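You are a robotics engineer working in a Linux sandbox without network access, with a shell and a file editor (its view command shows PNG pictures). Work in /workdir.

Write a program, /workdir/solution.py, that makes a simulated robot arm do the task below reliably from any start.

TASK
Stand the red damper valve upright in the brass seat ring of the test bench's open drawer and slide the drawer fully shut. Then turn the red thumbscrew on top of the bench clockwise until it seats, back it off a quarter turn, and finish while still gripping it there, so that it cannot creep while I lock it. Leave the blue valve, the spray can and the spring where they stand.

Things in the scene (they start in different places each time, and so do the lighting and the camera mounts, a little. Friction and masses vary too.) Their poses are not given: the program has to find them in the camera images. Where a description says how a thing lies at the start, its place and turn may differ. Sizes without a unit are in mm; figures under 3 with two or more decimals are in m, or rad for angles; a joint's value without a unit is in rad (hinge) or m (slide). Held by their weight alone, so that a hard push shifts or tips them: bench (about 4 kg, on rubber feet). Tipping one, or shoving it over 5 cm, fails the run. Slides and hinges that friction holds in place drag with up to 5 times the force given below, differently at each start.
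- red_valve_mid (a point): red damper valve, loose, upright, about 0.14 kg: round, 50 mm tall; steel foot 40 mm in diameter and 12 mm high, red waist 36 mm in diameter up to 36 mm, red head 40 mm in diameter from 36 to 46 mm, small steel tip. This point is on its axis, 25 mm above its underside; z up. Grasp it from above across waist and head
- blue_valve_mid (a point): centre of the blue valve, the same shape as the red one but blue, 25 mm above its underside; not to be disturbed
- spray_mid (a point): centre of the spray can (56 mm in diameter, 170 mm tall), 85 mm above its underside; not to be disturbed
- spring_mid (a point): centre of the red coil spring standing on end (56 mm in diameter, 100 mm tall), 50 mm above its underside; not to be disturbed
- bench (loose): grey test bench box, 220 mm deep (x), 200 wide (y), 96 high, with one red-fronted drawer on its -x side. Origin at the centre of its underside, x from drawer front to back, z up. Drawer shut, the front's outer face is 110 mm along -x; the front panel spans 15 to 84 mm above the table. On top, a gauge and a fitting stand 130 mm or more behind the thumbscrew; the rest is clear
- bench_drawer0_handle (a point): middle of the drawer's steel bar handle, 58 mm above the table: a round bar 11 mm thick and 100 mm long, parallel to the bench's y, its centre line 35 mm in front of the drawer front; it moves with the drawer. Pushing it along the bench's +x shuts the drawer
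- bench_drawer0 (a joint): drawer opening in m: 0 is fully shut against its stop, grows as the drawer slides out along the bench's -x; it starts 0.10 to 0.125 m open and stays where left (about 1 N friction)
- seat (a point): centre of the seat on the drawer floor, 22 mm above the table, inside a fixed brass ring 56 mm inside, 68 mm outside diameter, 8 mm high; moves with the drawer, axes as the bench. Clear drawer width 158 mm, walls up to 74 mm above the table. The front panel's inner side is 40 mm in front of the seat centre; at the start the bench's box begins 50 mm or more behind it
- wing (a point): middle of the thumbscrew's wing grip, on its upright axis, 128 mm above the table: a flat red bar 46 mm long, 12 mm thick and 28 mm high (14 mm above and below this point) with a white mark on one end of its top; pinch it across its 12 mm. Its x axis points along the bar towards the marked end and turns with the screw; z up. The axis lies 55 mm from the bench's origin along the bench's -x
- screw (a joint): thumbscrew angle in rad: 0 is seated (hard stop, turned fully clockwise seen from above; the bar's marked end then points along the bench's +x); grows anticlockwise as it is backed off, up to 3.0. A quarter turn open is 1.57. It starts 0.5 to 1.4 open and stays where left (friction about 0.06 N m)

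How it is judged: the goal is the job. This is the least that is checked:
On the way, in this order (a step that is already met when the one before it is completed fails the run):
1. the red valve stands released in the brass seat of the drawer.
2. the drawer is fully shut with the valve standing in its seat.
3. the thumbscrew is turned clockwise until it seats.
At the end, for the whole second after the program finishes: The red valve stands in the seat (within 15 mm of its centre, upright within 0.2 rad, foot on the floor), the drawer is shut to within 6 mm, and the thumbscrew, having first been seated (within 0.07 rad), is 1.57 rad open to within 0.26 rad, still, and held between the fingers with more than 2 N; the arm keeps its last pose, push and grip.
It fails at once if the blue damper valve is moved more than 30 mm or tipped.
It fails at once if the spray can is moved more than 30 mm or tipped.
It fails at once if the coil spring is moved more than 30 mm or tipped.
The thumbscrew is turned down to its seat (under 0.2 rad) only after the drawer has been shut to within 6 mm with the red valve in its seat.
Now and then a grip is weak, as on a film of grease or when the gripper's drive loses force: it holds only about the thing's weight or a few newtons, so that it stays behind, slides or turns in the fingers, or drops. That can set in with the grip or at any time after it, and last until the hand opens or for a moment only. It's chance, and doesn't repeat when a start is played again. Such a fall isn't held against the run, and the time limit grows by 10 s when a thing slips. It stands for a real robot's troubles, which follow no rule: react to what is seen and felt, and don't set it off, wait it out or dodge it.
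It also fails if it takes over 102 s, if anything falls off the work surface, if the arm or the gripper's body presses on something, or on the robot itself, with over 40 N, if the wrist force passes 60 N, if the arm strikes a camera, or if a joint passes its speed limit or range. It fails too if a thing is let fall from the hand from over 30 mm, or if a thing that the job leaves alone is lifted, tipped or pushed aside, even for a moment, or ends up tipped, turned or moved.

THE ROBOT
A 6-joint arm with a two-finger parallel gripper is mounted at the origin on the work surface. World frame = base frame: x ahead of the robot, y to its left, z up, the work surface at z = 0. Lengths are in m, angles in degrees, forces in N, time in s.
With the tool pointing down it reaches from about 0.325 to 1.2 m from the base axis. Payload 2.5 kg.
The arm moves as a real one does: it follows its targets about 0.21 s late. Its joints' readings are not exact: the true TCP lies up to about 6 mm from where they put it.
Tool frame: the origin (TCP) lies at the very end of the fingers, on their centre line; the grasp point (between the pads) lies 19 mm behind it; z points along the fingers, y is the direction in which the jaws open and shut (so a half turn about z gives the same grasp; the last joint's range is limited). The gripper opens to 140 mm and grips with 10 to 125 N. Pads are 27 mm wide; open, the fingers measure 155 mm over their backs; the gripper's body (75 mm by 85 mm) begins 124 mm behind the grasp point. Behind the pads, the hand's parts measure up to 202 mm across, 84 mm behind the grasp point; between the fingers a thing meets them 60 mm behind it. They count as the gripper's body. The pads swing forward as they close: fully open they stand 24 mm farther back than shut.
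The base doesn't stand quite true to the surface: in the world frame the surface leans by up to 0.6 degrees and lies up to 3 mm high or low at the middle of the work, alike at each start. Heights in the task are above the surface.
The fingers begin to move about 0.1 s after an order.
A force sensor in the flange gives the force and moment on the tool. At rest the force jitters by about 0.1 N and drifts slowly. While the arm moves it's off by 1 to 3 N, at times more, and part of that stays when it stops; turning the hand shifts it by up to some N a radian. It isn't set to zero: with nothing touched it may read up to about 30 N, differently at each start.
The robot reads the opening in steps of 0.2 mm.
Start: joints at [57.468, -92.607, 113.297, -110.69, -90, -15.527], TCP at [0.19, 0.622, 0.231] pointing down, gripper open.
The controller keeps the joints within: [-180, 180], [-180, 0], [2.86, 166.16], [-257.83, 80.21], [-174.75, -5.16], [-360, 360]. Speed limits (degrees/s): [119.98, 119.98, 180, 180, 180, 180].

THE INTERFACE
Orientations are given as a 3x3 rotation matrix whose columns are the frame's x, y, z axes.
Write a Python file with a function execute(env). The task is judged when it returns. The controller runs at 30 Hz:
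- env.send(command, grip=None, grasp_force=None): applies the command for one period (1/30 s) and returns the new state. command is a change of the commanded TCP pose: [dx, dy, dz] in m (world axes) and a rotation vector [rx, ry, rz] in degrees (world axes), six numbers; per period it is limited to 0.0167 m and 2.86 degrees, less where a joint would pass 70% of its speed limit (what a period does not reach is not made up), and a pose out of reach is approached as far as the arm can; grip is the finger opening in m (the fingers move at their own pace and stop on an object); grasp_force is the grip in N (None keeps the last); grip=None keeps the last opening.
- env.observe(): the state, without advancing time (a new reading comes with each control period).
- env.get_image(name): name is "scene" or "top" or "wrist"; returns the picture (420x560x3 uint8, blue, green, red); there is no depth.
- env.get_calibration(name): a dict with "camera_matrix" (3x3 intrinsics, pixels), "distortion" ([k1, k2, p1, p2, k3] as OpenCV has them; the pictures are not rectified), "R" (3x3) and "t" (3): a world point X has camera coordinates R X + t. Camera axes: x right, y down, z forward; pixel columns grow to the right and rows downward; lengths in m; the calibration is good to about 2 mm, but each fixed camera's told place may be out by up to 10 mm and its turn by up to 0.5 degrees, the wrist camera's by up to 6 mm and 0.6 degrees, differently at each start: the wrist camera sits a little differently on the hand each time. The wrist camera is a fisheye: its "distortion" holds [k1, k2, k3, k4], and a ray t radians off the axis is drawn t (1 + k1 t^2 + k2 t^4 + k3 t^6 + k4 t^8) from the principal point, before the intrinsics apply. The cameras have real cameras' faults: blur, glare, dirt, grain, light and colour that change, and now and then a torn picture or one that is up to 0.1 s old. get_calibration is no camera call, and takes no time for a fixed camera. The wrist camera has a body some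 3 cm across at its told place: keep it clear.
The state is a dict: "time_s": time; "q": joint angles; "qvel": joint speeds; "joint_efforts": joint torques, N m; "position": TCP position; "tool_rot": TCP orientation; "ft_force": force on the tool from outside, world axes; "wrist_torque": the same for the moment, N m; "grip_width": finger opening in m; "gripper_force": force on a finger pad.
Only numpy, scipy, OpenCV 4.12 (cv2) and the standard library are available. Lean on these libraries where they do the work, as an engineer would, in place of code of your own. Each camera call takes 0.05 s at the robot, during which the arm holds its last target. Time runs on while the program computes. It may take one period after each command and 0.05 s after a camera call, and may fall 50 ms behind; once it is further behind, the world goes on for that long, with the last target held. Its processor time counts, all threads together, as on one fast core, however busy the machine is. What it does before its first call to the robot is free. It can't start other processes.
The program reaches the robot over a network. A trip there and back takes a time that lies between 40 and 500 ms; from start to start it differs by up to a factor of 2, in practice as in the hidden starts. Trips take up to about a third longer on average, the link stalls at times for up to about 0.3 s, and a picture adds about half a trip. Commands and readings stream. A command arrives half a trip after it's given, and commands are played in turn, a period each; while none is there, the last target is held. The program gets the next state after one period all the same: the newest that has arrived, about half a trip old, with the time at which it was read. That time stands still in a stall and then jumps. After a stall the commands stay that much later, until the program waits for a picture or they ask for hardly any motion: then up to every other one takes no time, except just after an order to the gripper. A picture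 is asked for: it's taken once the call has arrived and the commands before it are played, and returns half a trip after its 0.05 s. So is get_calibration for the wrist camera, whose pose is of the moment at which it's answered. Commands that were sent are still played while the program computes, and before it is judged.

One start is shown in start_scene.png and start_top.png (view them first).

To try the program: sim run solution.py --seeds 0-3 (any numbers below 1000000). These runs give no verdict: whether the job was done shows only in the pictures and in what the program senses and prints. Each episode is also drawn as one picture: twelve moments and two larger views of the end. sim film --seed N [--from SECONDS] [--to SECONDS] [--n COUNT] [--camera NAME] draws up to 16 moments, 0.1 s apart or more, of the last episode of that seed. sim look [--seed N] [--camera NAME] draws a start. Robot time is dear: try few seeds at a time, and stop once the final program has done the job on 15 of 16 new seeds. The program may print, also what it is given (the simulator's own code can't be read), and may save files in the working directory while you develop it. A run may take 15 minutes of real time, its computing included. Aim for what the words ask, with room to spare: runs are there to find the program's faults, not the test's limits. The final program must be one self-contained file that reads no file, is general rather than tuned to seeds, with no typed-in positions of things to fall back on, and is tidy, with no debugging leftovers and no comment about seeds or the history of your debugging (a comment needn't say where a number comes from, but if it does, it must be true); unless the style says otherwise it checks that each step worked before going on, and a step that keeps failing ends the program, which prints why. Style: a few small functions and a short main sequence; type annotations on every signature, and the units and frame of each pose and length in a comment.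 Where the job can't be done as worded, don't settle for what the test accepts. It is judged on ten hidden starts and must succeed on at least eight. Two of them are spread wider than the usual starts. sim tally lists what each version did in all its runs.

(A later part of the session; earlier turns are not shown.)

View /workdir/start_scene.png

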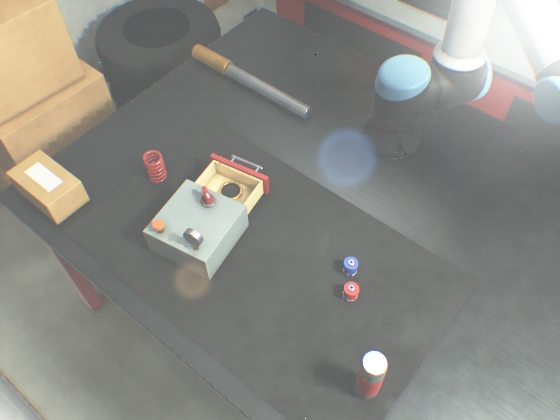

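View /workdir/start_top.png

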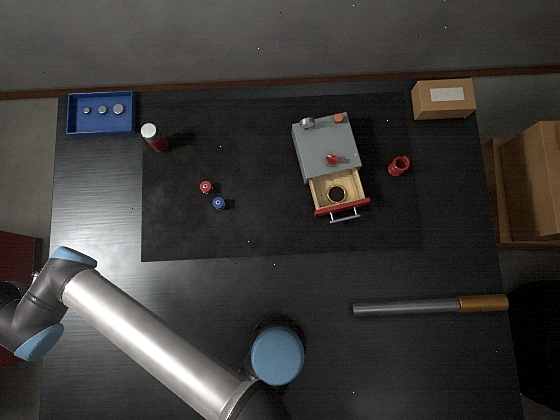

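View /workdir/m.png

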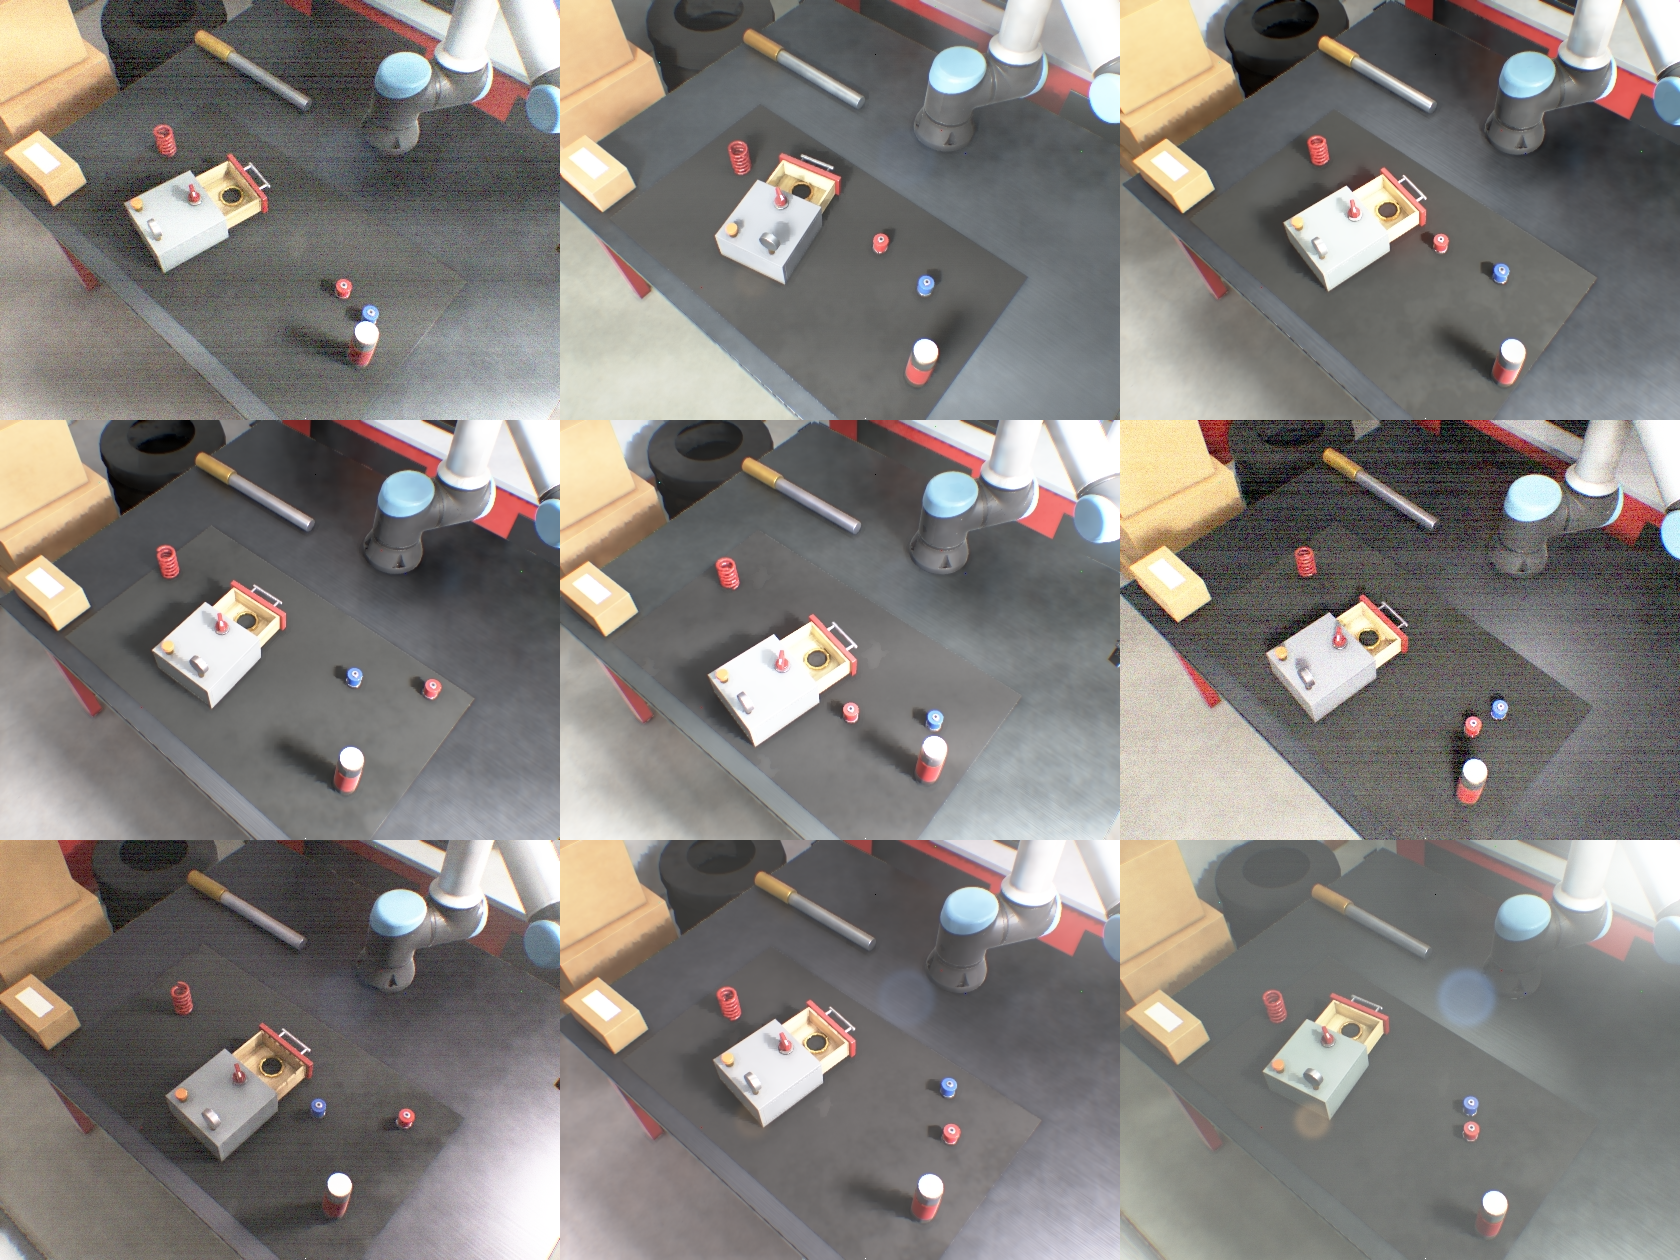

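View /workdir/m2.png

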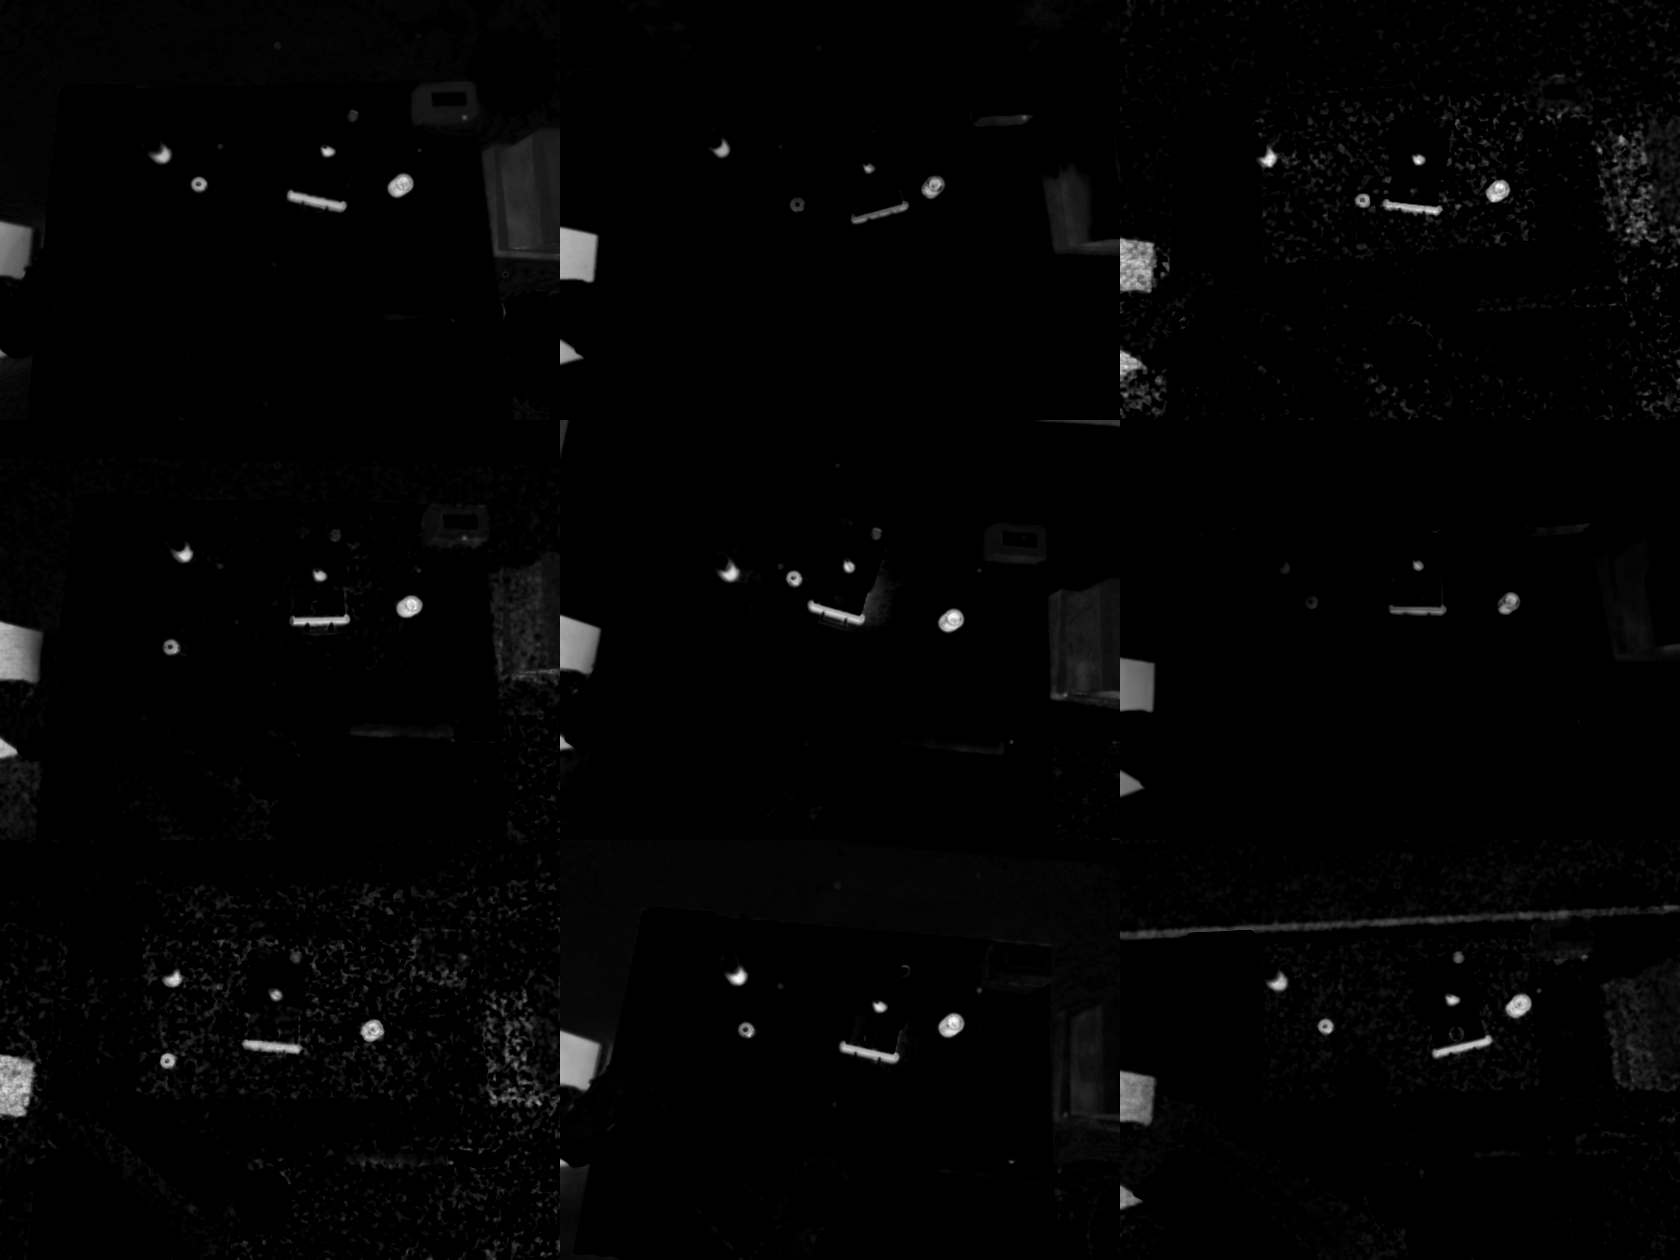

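```bash
cd /workdir; cat > dev/base.py <<'E'
import numpy as np, cv2, pickle, os, time
from scipy.spatial.transform import Rotation
DT=1/30
def down(yaw):
    c,s=np.cos(yaw),np.sin(yaw); return np.array([[c,s,0],[s,-c,0],[0,0,-1.]])
def axis(yaw): return np.array([np.cos(yaw),np.sin(yaw),0.])
def project(cal,X):
    P=X.reshape(-1,3)@np.asarray(cal['R']).T+cal['t'];K=np.asarray(cal['camera_matrix']);d=np.asarray(cal['distortion'])
    if len(d)==4:
        r=np.hypot(P[:,0],P[:,1])+1e-12;t=np.arctan2(r,P[:,2]);t2=t*t
        xy=P[:,:2]*(t*(1+t2*(d[0]+t2*(d[1]+t2*(d[2]+t2*d[3]))))/r)[:,None]
    else: xy=P[:,:2]/P[:,2:]
    return (xy*[K[0,0],K[1,1]]+K[:2,2]).reshape(X.shape[:-1]+(2,))
def sample(img,uv):
    uv=uv.astype(np.float32);return cv2.remap(img,uv[...,0],uv[...,1],cv2.INTER_LINEAR)
def redness(i):
    f=cv2.GaussianBlur(i.astype(np.float32),(0,0),0.8);b,g,r=cv2.split(f)
    return np.clip((r-g-np.abs(g-b)*0.8)/(r+60),0,1)
C=0.004
GX,GY=np.meshgrid(np.arange(0.25,0.95,C),np.arange(-0.55,0.55,C),indexing='ij')
def ortho(cal,m,z): return sample(m,project(cal,np.stack([GX,GY,GX*0+z],-1)))
def coarse(views):
    reds=[(c,redness(i)) for c,i in views]
    u,v=np.meshgrid(np.arange(-30,31)*C,np.arange(-30,31)*C,indexing='ij')
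    O=sum(np.sqrt(ortho(c,m,0.075)) for c,m in reds);best=(-1,)
    for yaw in np.radians(np.arange(-60,61,3)):
        a=u*np.cos(yaw)+v*np.sin(yaw);b=-u*np.sin(yaw)+v*np.cos(yaw)
        i=(abs(a)<0.008)&(abs(b)<0.09);o=(abs(a)<0.03)&(abs(b)<0.11)&~i
        S=cv2.filter2D(O,-1,(i/i.sum()-o/o.sum()).astype(np.float32));k=np.unravel_index(S.argmax(),S.shape)
        if S[k]>best[0]:best=(S[k],np.array([GX[k],GY[k],0]),yaw)
    _,front,yaw=best
    r=np.hypot(u,v);i=r<0.02;o=(r>0.028)&(r<0.045)
    S=sum(np.sqrt(np.maximum(0,cv2.filter2D(ortho(c,m,0.038),-1,(i/i.sum()-3*o/o.sum()).astype(np.float32)))) for c,m in reds)
    a=(GX-front[0])*np.cos(yaw)+(GY-front[1])*np.sin(yaw);b=-(GX-front[0])*np.sin(yaw)+(GY-front[1])*np.cos(yaw)
    S[(a>-0.04)&(a<0.38)&(abs(b)<0.125)]=0;k=np.unravel_index(S.argmax(),S.shape)
    return front,yaw,np.array([GX[k],GY[k],0])
class Arm:
    def __init__(s,env):
        s.env=env;s.st=env.observe();s.p=np.array(s.st['position']);R=np.array(s.st['tool_rot']);s.yaw=np.arctan2(R[1,0],R[0,0]);s.log=[]
    def step(s,p,yaw,**k):
        s.st=s.env.send([*(p-s.p),0,0,np.degrees(yaw-s.yaw)],**k);s.p=np.array(p);s.yaw=yaw;s.log.append((s.p,s.yaw,s.st))
    def move(s,p,yaw=None,v=0.35,**k):
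        yaw=s.yaw if yaw is None else yaw;p0,y0=s.p,s.yaw;p=np.array(p)
        T=max(np.linalg.norm(p-p0)/v*1.57,abs(yaw-y0)/1.4*1.57,0.4);n=int(T/DT)+1
        for i in range(1,n+1):
            f=.5-.5*np.cos(np.pi*i/n);s.step(p0+f*(p-p0),y0+f*(yaw-y0),**k)
    def wait(s,t,**k):
        for _ in range(int(t/DT)):s.step(s.p,s.yaw,**k)
E
cat dev/base.py > dev/collect.py; cat >> dev/collect.py <<'E'
def execute(env):
    a=Arm(env);D={'w':[]}
    D['f']=[(env.get_calibration(n),env.get_image(n)) for n in ('top','scene')]
    front,yaw,valve=coarse(D['f']);print(front,yaw,valve)
    def snap(tag):
        a.wait(0.5);im=env.get_image('wrist');st=env.observe();c=env.get_calibration('wrist');D['w'].append((tag,im,st,c))
        T=np.array(st['tool_rot']);R=np.array(c['R']);print(tag,round(st['time_s'],2),np.round(st['position']-a.p,4),np.round(T.T@(-R.T@c['t']-st['position']),4),np.round((T.T@R.T)[:,2],4))
    Z=np.array([0,0,1.]);ex=axis(yaw)
    a.move(valve+0.23*Z,0);snap('v_hi')
    seat=front+0.048*ex
    a.move(seat+0.23*Z,yaw);snap('b_hi')
    a.move(seat+0.04*ex+0.165*Z,yaw-np.pi/2);snap('b-90')
    a.move(a.p,yaw);snap('b0')
    a.move(a.p,yaw+np.pi/2);snap('b90')
    a.move(seat+0.165*ex+0.165*Z,yaw+1);snap('wing')
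    a.move(a.p+0.04*Z,grip=0.0);snap('shut')
    a.move(valve+0.2*Z,0,grip=0.08);a.move(valve+0.08*Z,0);snap('v_lo')
    D['log']=a.log
    n=len([f for f in os.listdir('/workdir/data') if f.startswith('c')])
    pickle.dump(D,open(f'/workdir/data/c{abs(hash(front.tobytes()))%100000}.pkl','wb'))
E
sim run dev/collect.py --seeds 4-6; ls data
```

```text
seed 4: ran (21.65 s, 0.05 s of it while the program computed)
  peaks (forces smoothed over 0.04 s; joint_speed as a share of its limit): {'wrist_N': 1.83, 'joint_speed': 0.48}
  printed:
    [ 0.506 -0.026  0.   ] -0.20943951023931956 [0.638 0.154 0.   ]
    v_hi 4.42 [0. 0. 0.] [ 0.0665  0.0183 -0.2247] [-2.011e-01  2.000e-04  9.796e-01]
    b_hi 6.31 [0.0001 0.0001 0.    ] [ 0.0665  0.0184 -0.2247] [-2.011e-01  2.000e-04  9.796e-01]
    b-90 8.99 [ 0. -0.  0.] [ 0.0665  0.0183 -0.2247] [-2.011e-01  2.000e-04  9.796e-01]
    b0 11.68 [-0.  0.  0.] [ 0.0665  0.0183 -0.2247] [-2.011e-01  3.000e-04  9.796e-01]
    b90 14.43 [-0.  0.  0.] [ 0.0665  0.0183 -0.2247] [-2.011e-01  3.000e-04  9.796e-01]
    wing 16.14 [-0.  0.  0.] [ 0.0665  0.0183 -0.2247] [-2.011e-01  2.000e-04  9.796e-01]
    shut 17.51 [ 0.      0.     -0.0001] [ 0.0665  0.0183 -0.2248] [-2.011e-01  2.000e-04  9.796e-01]
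    v_lo 20.09 [-0.     -0.      0.0001] [ 0.0665  0.0183 -0.2246] [-2.011e-01  2.000e-04  9.796e-01]
seed 5: ran (23.12 s, 0.06 s of it while the program computed)
  peaks (forces smoothed over 0.04 s; joint_speed as a share of its limit): {'wrist_N': 1.78, 'joint_speed': 0.43}
  printed:
    [ 0.51  -0.114  0.   ] -0.10471975511965978 [0.722 0.366 0.   ]
    v_hi 4.0 [-0.  0. -0.] [ 0.0666  0.0183 -0.2247] [-2.011e-01  2.000e-04  9.796e-01]
    b_hi 7.15 [ 0.      0.0001 -0.    ] [ 0.0665  0.0183 -0.2247] [-2.011e-01  3.000e-04  9.796e-01]
    b-90 9.8 [-0. -0.  0.] [ 0.0665  0.0183 -0.2247] [-2.011e-01  1.000e-04  9.796e-01]
    b0 12.43 [ 0. -0. -0.] [ 0.0665  0.0183 -0.2247] [-2.011e-01  3.000e-04  9.796e-01]
    b90 15.09 [-0. -0. -0.] [ 0.0665  0.0183 -0.2247] [-2.011e-01  3.000e-04  9.796e-01]
    wing 16.63 [-0.0002  0.     -0.    ] [ 0.0666  0.0185 -0.2247] [-2.011e-01  1.000e-04  9.796e-01]
    shut 17.93 [ 0.      0.     -0.0001] [ 0.0665  0.0183 -0.2248] [-2.011e-01  2.000e-04  9.796e-01]
    v_lo 21.63 [-0.     -0.      0.0001] [ 0.0665  0.0183 -0.2246] [-2.011e-01  2.000e-04  9.796e-01]
seed 6: ran (22.61 s, 0.06 s of it while the program computed)
  peaks (forces smoothed over 0.04 s; joint_speed as a share of its limit): {'wrist_N': 2.02, 'joint_speed': 0.44}
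  printed:
    [ 0.478 -0.03   0.   ] -0.05235987755982989 [0.426 0.35  0.   ]
    v_hi 3.01 [-0.0003  0.0003 -0.    ] [ 0.0667  0.0187 -0.2247] [-0.2011 -0.      0.9796]
    b_hi 5.8 [-0.      0.0001 -0.    ] [ 0.0665  0.0184 -0.2247] [-2.011e-01  2.000e-04  9.796e-01]
    b-90 8.55 [-0.  0.  0.] [ 0.0665  0.0183 -0.2247] [-2.011e-01  2.000e-04  9.796e-01]
    b0 11.38 [-0.  0. -0.] [ 0.0665  0.0183 -0.2247] [-2.011e-01  3.000e-04  9.796e-01]
    b90 14.11 [-0.  0. -0.] [ 0.0665  0.0183 -0.2247] [-2.011e-01  4.000e-04  9.796e-01]
    wing 15.77 [-0.0006  0.     -0.    ] [ 0.0668  0.0189 -0.2247] [-2.011e-01 -2.000e-04  9.796e-01]
    shut 17.28 [-0.  0. -0.] [ 0.0665  0.0183 -0.2247] [-2.011e-01  2.000e-04  9.796e-01]
    v_lo 21.02 [-0.     -0.      0.0002] [ 0.0665  0.0183 -0.2246] [-2.010e-01  2.000e-04  9.796e-01]
seed 4 drawn, picture: /workdir/pics/film_4_4.png
seed 5 drawn, picture: /workdir/pics/film_4_5.png
seed 6 drawn, picture: /workdir/pics/film_4_6.png
3 run
c38149.pkl
c53358.pkl
c63373.pkl
probe.pkl
```

```bash
cd /workdir; python3 -c "
import cv2,numpy as np,pickle,glob
for n,f in enumerate(sorted(glob.glob('data/c*.pkl'))):
    D=pickle.load(open(f,'rb'));I=[w[1] for w in D['w']]+[D['f'][0][1]]
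    cv2.imwrite(f'm{n}.png',np.vstack([np.hstack(I[0:3]),np.hstack(I[3:6]),np.hstack(I[6:9])]))
"
```

View /workdir/m0.png

View /workdir/m1.png

View /workdir/m2.png

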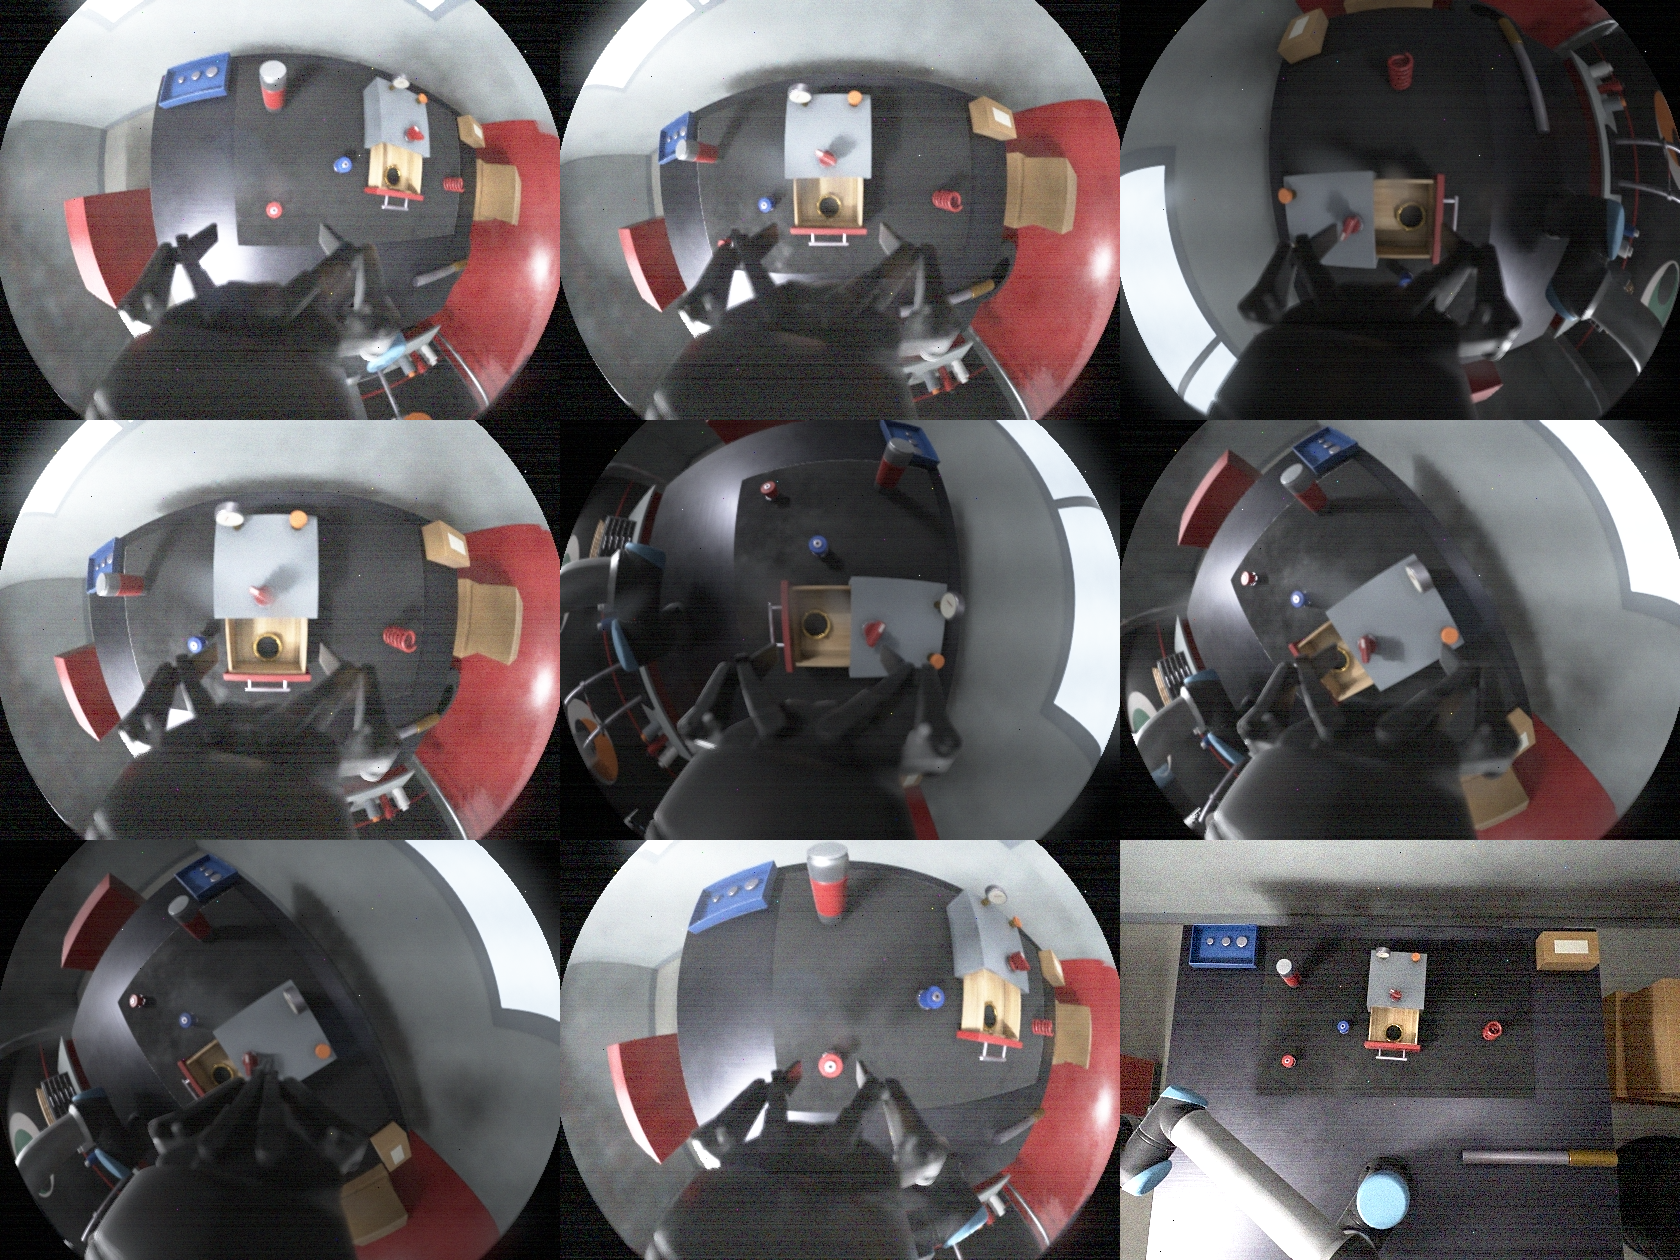

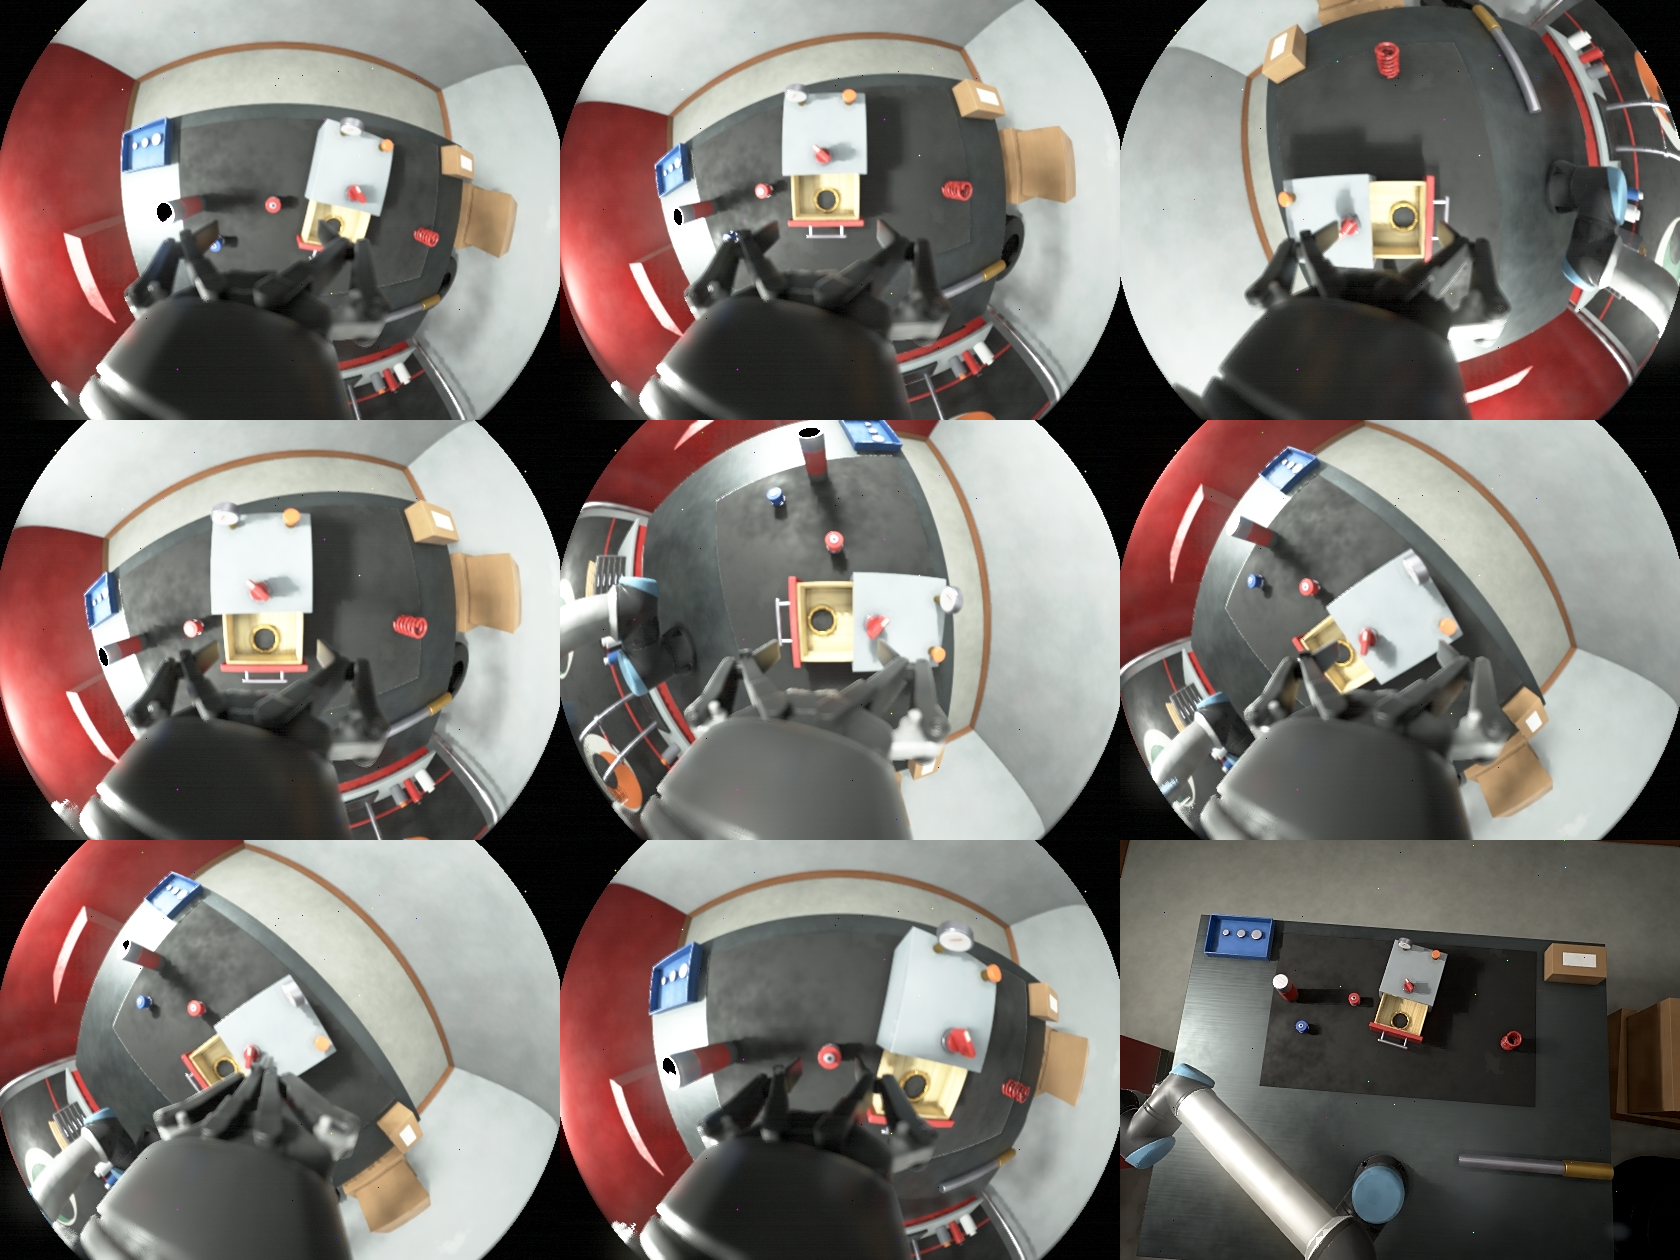

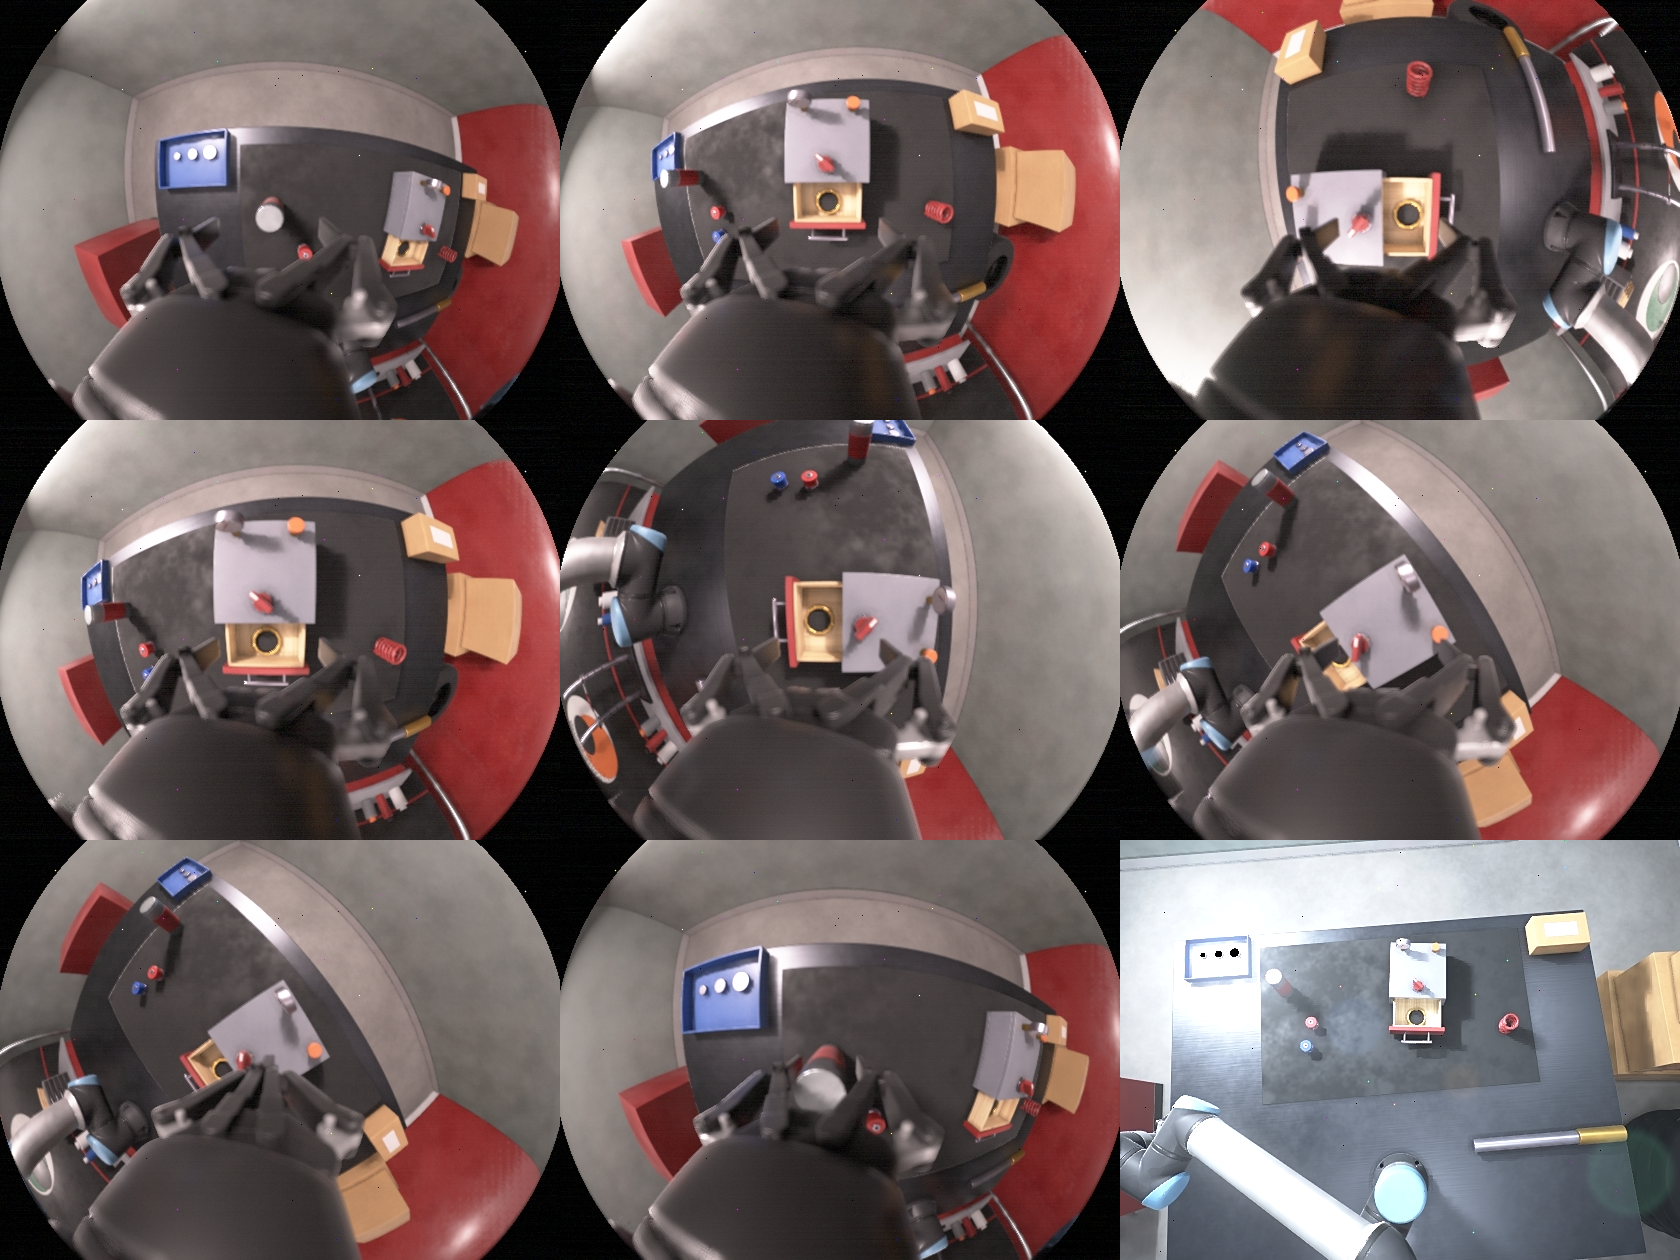

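```bash
cd /workdir; cat > dev/zoom.py <<'E'
import sys;sys.path.insert(0,'dev')
from base import *
import glob
rows=[];r2=[]
for f in sorted(glob.glob('data/c*.pkl')):
    D=pickle.load(open(f,'rb'));front,yaw,valve=coarse(D['f'])
    ex=axis(yaw);ey=axis(yaw+np.pi/2)
    a,b=np.meshgrid(np.arange(0.24,-0.06,-0.0006),np.arange(0.125,-0.125,-0.0006),indexing='ij')
    X=front+a[...,None]*ex+b[...,None]*ey+[0,0,0.084]
    rows.append(np.hstack([cv2.remap(w[1],*project(w[3],X).astype(np.float32).transpose(2,0,1),cv2.INTER_CUBIC) for w in D['w'][2:6]]))
    w=D['w'][7];u=project(w[3],valve+[0,0,0.046]).astype(int)
    r2.append(cv2.resize(w[1][u[1]-30:u[1]+30,u[0]-30:u[0]+30],None,fx=8,fy=8,interpolation=cv2.INTER_CUBIC))
cv2.imwrite('m.png',np.vstack(rows));cv2.imwrite('m2.png',np.hstack(r2))
E
python3 dev/zoom.py
```

View /workdir/m.png

View /workdir/m2.png

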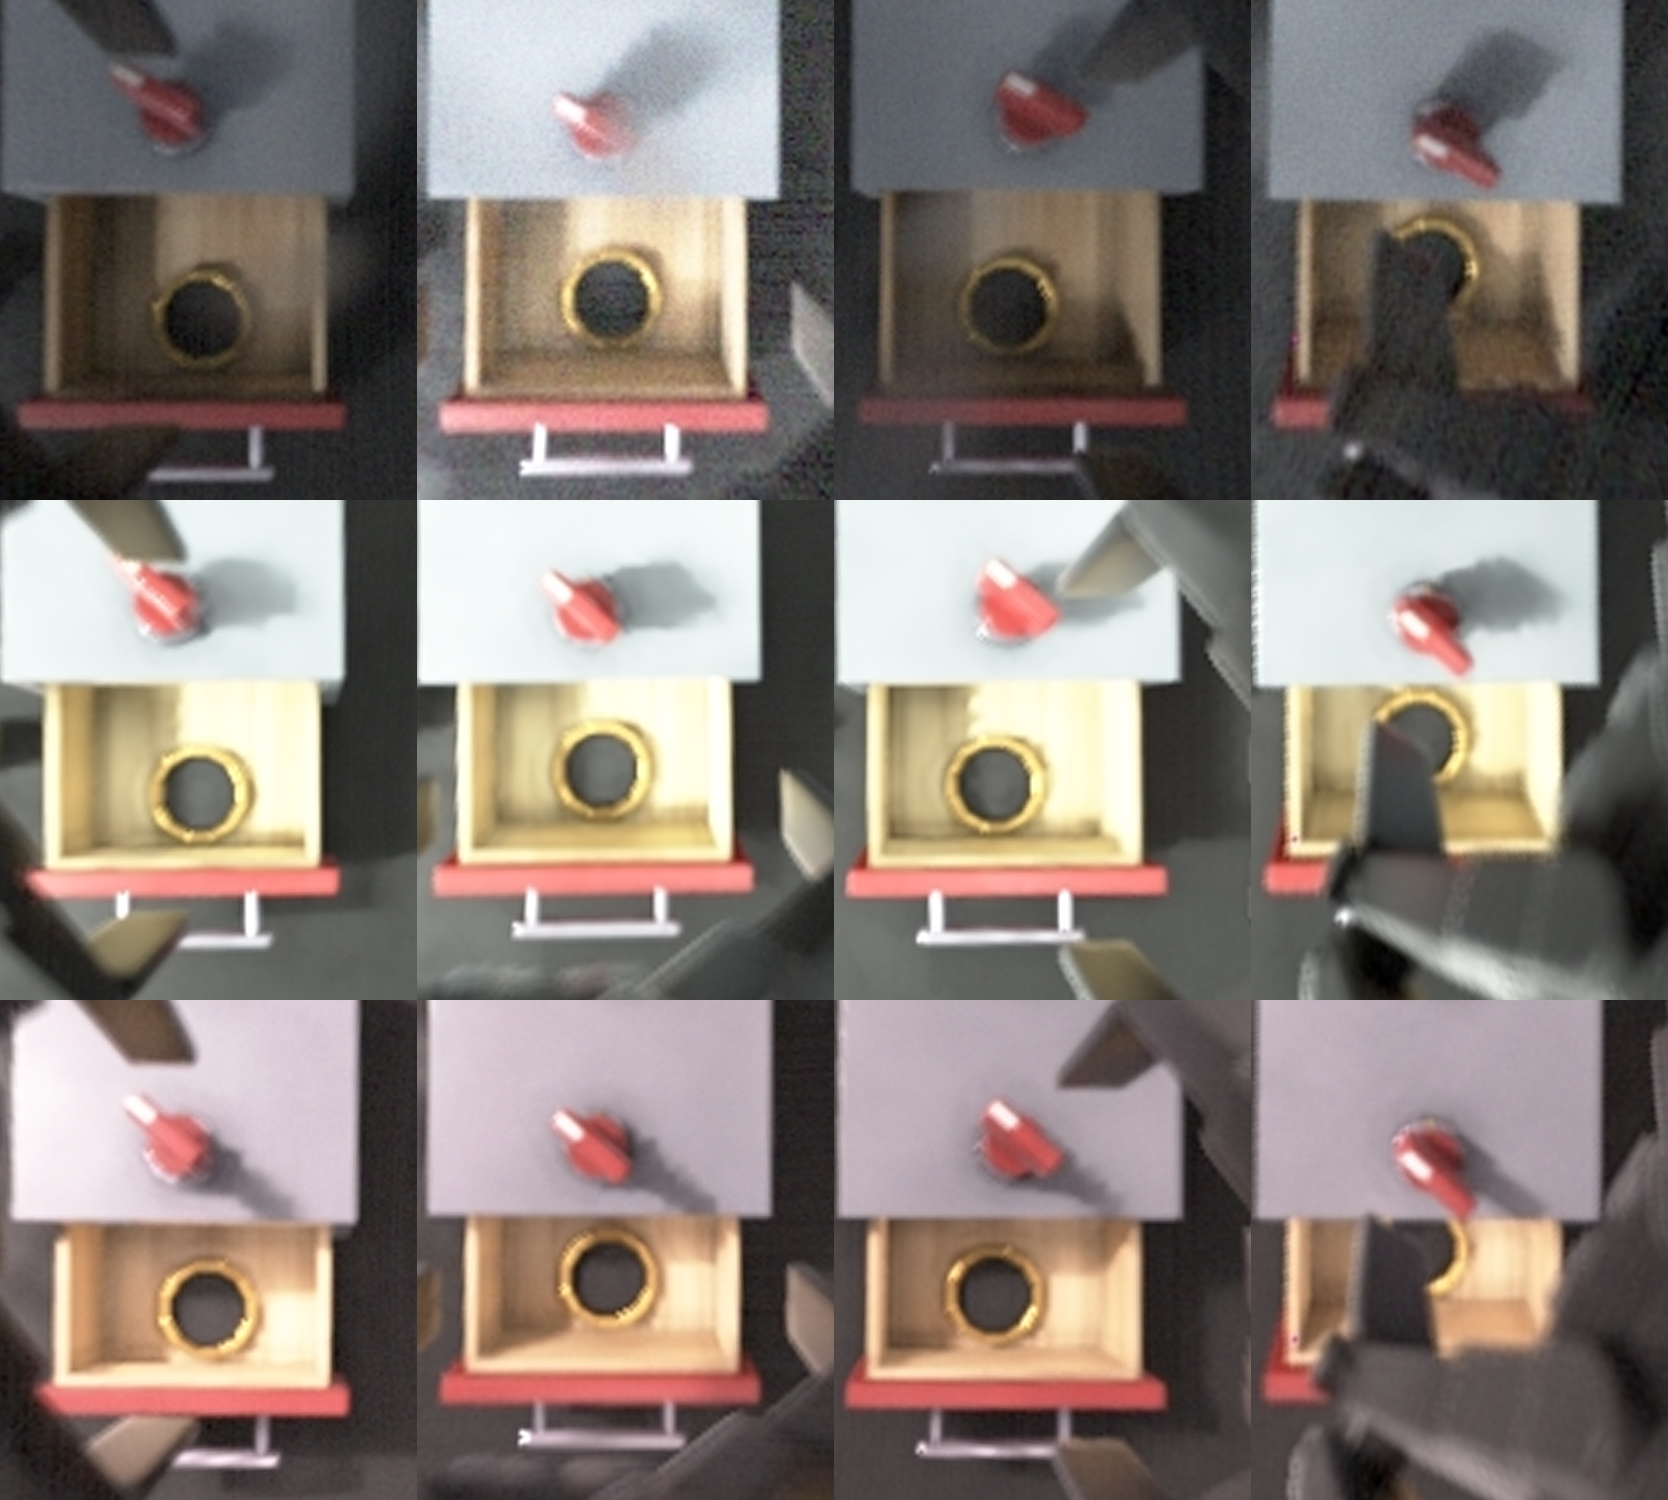

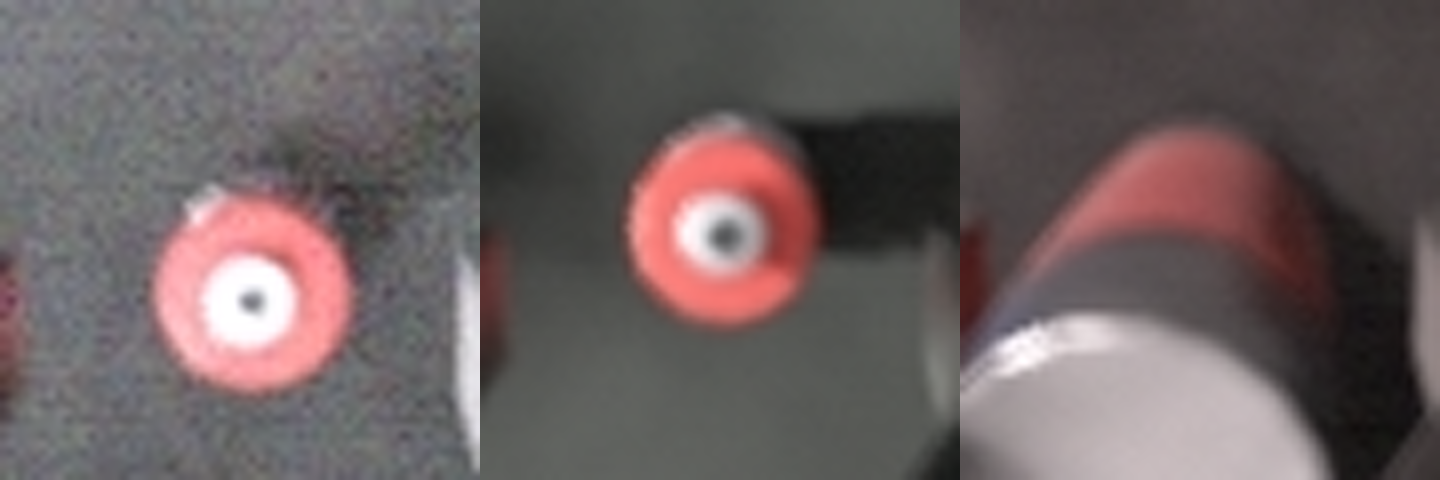

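```bash
cd /workdir; cat > dev/fit0.py <<'E'
import sys;sys.path.insert(0,'dev')
from base import *
from scipy.optimize import least_squares
import glob
np.set_printoptions(precision=2,suppress=True,linewidth=160)
# params: x y z yaw tx ty d | cam t(3) r(3) | dims: boxfront, panel_t, panel_hw, ringr, bias
def edges(p):
    d=p[6];bf,pt,hw,rr,bias=p[13:18];E=[]
    def line(a,b,n,ch,k):
        E.append((np.linspace(a,b,k),np.tile(n,(k,1)),np.full(k,ch)))
    for s in(-1,1):
        line((-.085,s*(.1+bias),.096),(.095,s*(.1+bias),.096),(0,s,0),0,16)
        line((-.11-d+.005,s*hw,.084),(-.11-d+.011,s*hw,.084),(0,s,0),1,2)
    line((.11+bias,-.09,.096),(.11+bias,.04,.096),(1,0,0),0,12)
    line((bf,-.07,.096),(bf,.07,.096),(1,0,0),2,12)
    line((-.11-d,-.085,.084),(-.11-d,.085,.084),(-1,0,0),1,16)
    a=np.linspace(0,2*np.pi,24,endpoint=False);n=np.c_[np.cos(a),np.sin(a),0*a]
    E.append((n*rr+[-.11-d+pt+.04,0,.026],-n,np.full(24,0)))
    return [np.concatenate(x) for x in zip(*E)]
def world(p,X): return X@Rotation.from_euler('zxy',p[3:6]).as_matrix().T+p[:3]
def cam(c,p):
    R=Rotation.from_rotvec(p[10:13]).as_matrix();return dict(c,R=R@c['R'],t=R@c['t']+p[7:10])
def chans(im):
    b,g,r=cv2.split(cv2.GaussianBlur(im.astype(np.float32),(0,0),.7));return cv2.merge([(b+g+r)/3,r-g,r-b])
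def fit(views,p0,sig):
    p=p0.copy();ch=[chans(v[1]) for v in views]
    for rng in(.025,.012,.005,.004):
        X,N,K=edges(p);s=np.arange(-rng,rng+1e-6,.0005);obs=[]
        for v,im in zip(views,ch):
            uv=project(cam(v[3],p),world(p,X[:,None]+N[:,None]*s[:,None]))
            from scipy.ndimage import map_coordinates,gaussian_filter1d
            pr=sample(im,uv)[np.arange(len(K)),:,K]
            g=-gaussian_filter1d(pr,2,axis=1,order=1,mode='nearest');k=g.argmax(1);i=np.arange(len(k))
            q=uv[i,k];n=uv[:,-1]-uv[:,0];n/=np.linalg.norm(n,axis=1)[:,None]
            ok=(g[i,k]>.8)&(k>1)&(k<len(s)-2)&~((q[:,1]>262)|((q[:,1]>212)&((q[:,0]<226)|(q[:,0]>312))))
            obs.append((q,n,ok))
        def res(z,raw=False):
            p=p0+z*sig;W=world(p,edges(p)[0])
            r=np.concatenate([((project(cam(v[3],p),W)-q)*n).sum(1)[ok] for v,(q,n,ok) in zip(views,obs)])
            if raw:return r
            c=rng*100
            return np.r_[np.sign(r)*np.sqrt(np.log1p((r/c)**2))*c/.5,z]
        z=least_squares(res,(p-p0)/sig,max_nfev=12).x;p=p0+z*sig
    r=res(z,True);return p,np.median(abs(r)),(abs(r)<1).sum(),len(r)
if __name__=='__main__':
  for f in sorted(glob.glob('data/c*.pkl')):
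    D=pickle.load(open(f,'rb'));front,yaw,valve=coarse(D['f'])
    o=front+axis(yaw)*(.102+.112)
    p0=np.r_[o,yaw,0,0,.112,np.zeros(6),-.11,.016,.096,.027,0]
    sig=np.r_[.05,.05,.004,.2,.006,.006,.05,[.003]*3,[.005]*3,.02,.01,.01,.005,.001]
    for ids in([1,2,3,4],[2,3,4],[2,4],[1,3,5]):
        t=time.time();p,m,n,N=fit([D['w'][i] for i in ids],p0,sig);print(ids,p*1000,round(m,2),n,N,round(time.time()-t,2))
E
python3 dev/fit0.py
```

```text
[1, 2, 3, 4] [698.32 -28.28   0.09 -60.89   6.66   4.66 125.59   2.33  -0.47  -0.14  -6.74  -2.81  -3.64 -96.3   20.92  97.39  27.67   0.84] 0.19 328 333 0.19
[2, 3, 4] [698.07 -27.97   0.17 -58.81   6.52   5.14 125.18   2.05  -0.54  -0.2   -7.32  -1.76  -0.73 -96.39  20.94  97.35  27.7    0.86] 0.19 230 233 0.19
[2, 4] [695.9  -28.17   1.49 -60.19   4.39   1.7  122.21   2.43   0.61  -0.72  -3.72  -2.73  -1.06 -94.25  20.62  96.89  27.6    0.67] 0.16 135 135 0.16
[1, 3, 5] [699.86 -27.98   0.48 -60.22   4.96   3.19 125.78   3.03   1.3   -0.    -5.73  -3.76  -2.85 -95.59  20.41  97.43  27.68   0.55] 0.18 237 243 0.16
[1, 2, 3, 4] [ 729.98  -51.23   -3.79 -204.69    9.42    4.61  113.86    0.7    -3.45    1.49   -6.97   -2.2    -2.82  -94.19   21.55   97.44   27.29    0.5 ] 0.18 337 340 0.24
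[2, 3, 4] [ 729.34  -50.88   -3.15 -202.68    9.86    5.75  112.83    0.68   -3.11    1.19   -5.66   -1.95   -0.41  -93.79   21.11   97.17   27.19    0.25] 0.19 240 242 0.21
[2, 4] [ 727.47  -50.74   -1.93 -203.84    8.34    0.74  110.48    0.63   -1.57    0.79   -1.3    -1.43   -0.37  -91.79   21.14   97.27   27.24    0.2 ] 0.18 145 145 0.18
[1, 3, 5] [ 732.04  -50.79   -3.38 -203.18    4.83    4.37  113.84    2.01   -1.49    1.65   -6.83   -3.7    -1.09  -94.27   21.24   97.28   27.09    0.22] 0.16 245 251 0.21
[1, 2, 3, 4] [ 713.35 -118.33   -3.11 -110.19    8.14    3.29  100.96    1.33   -5.75    0.63   -3.84    0.7    -0.53  -95.52   21.32   97.15   27.37    0.65] 0.17 342 346 0.2
[2, 3, 4] [ 712.6  -118.37   -2.29 -109.51    7.53    4.12   99.83    1.23   -5.55    0.19   -2.73    1.14    0.26  -94.94   20.77   96.49   27.33    0.27] 0.2 242 246 0.19
[2, 4] [ 711.11 -118.44   -1.3  -110.88    5.72    0.23   97.89    1.38   -4.38   -0.16    0.33    0.88    0.13  -92.99   20.6    96.65   27.34    0.33] 0.2 145 147 0.16
[1, 3, 5] [ 714.26 -117.76   -3.09 -108.42    5.1     0.87  101.06    2.83   -4.      0.97   -1.38   -1.85    1.1   -95.43   21.25   97.24   27.22    0.54] 0.17 242 246 0.16
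```

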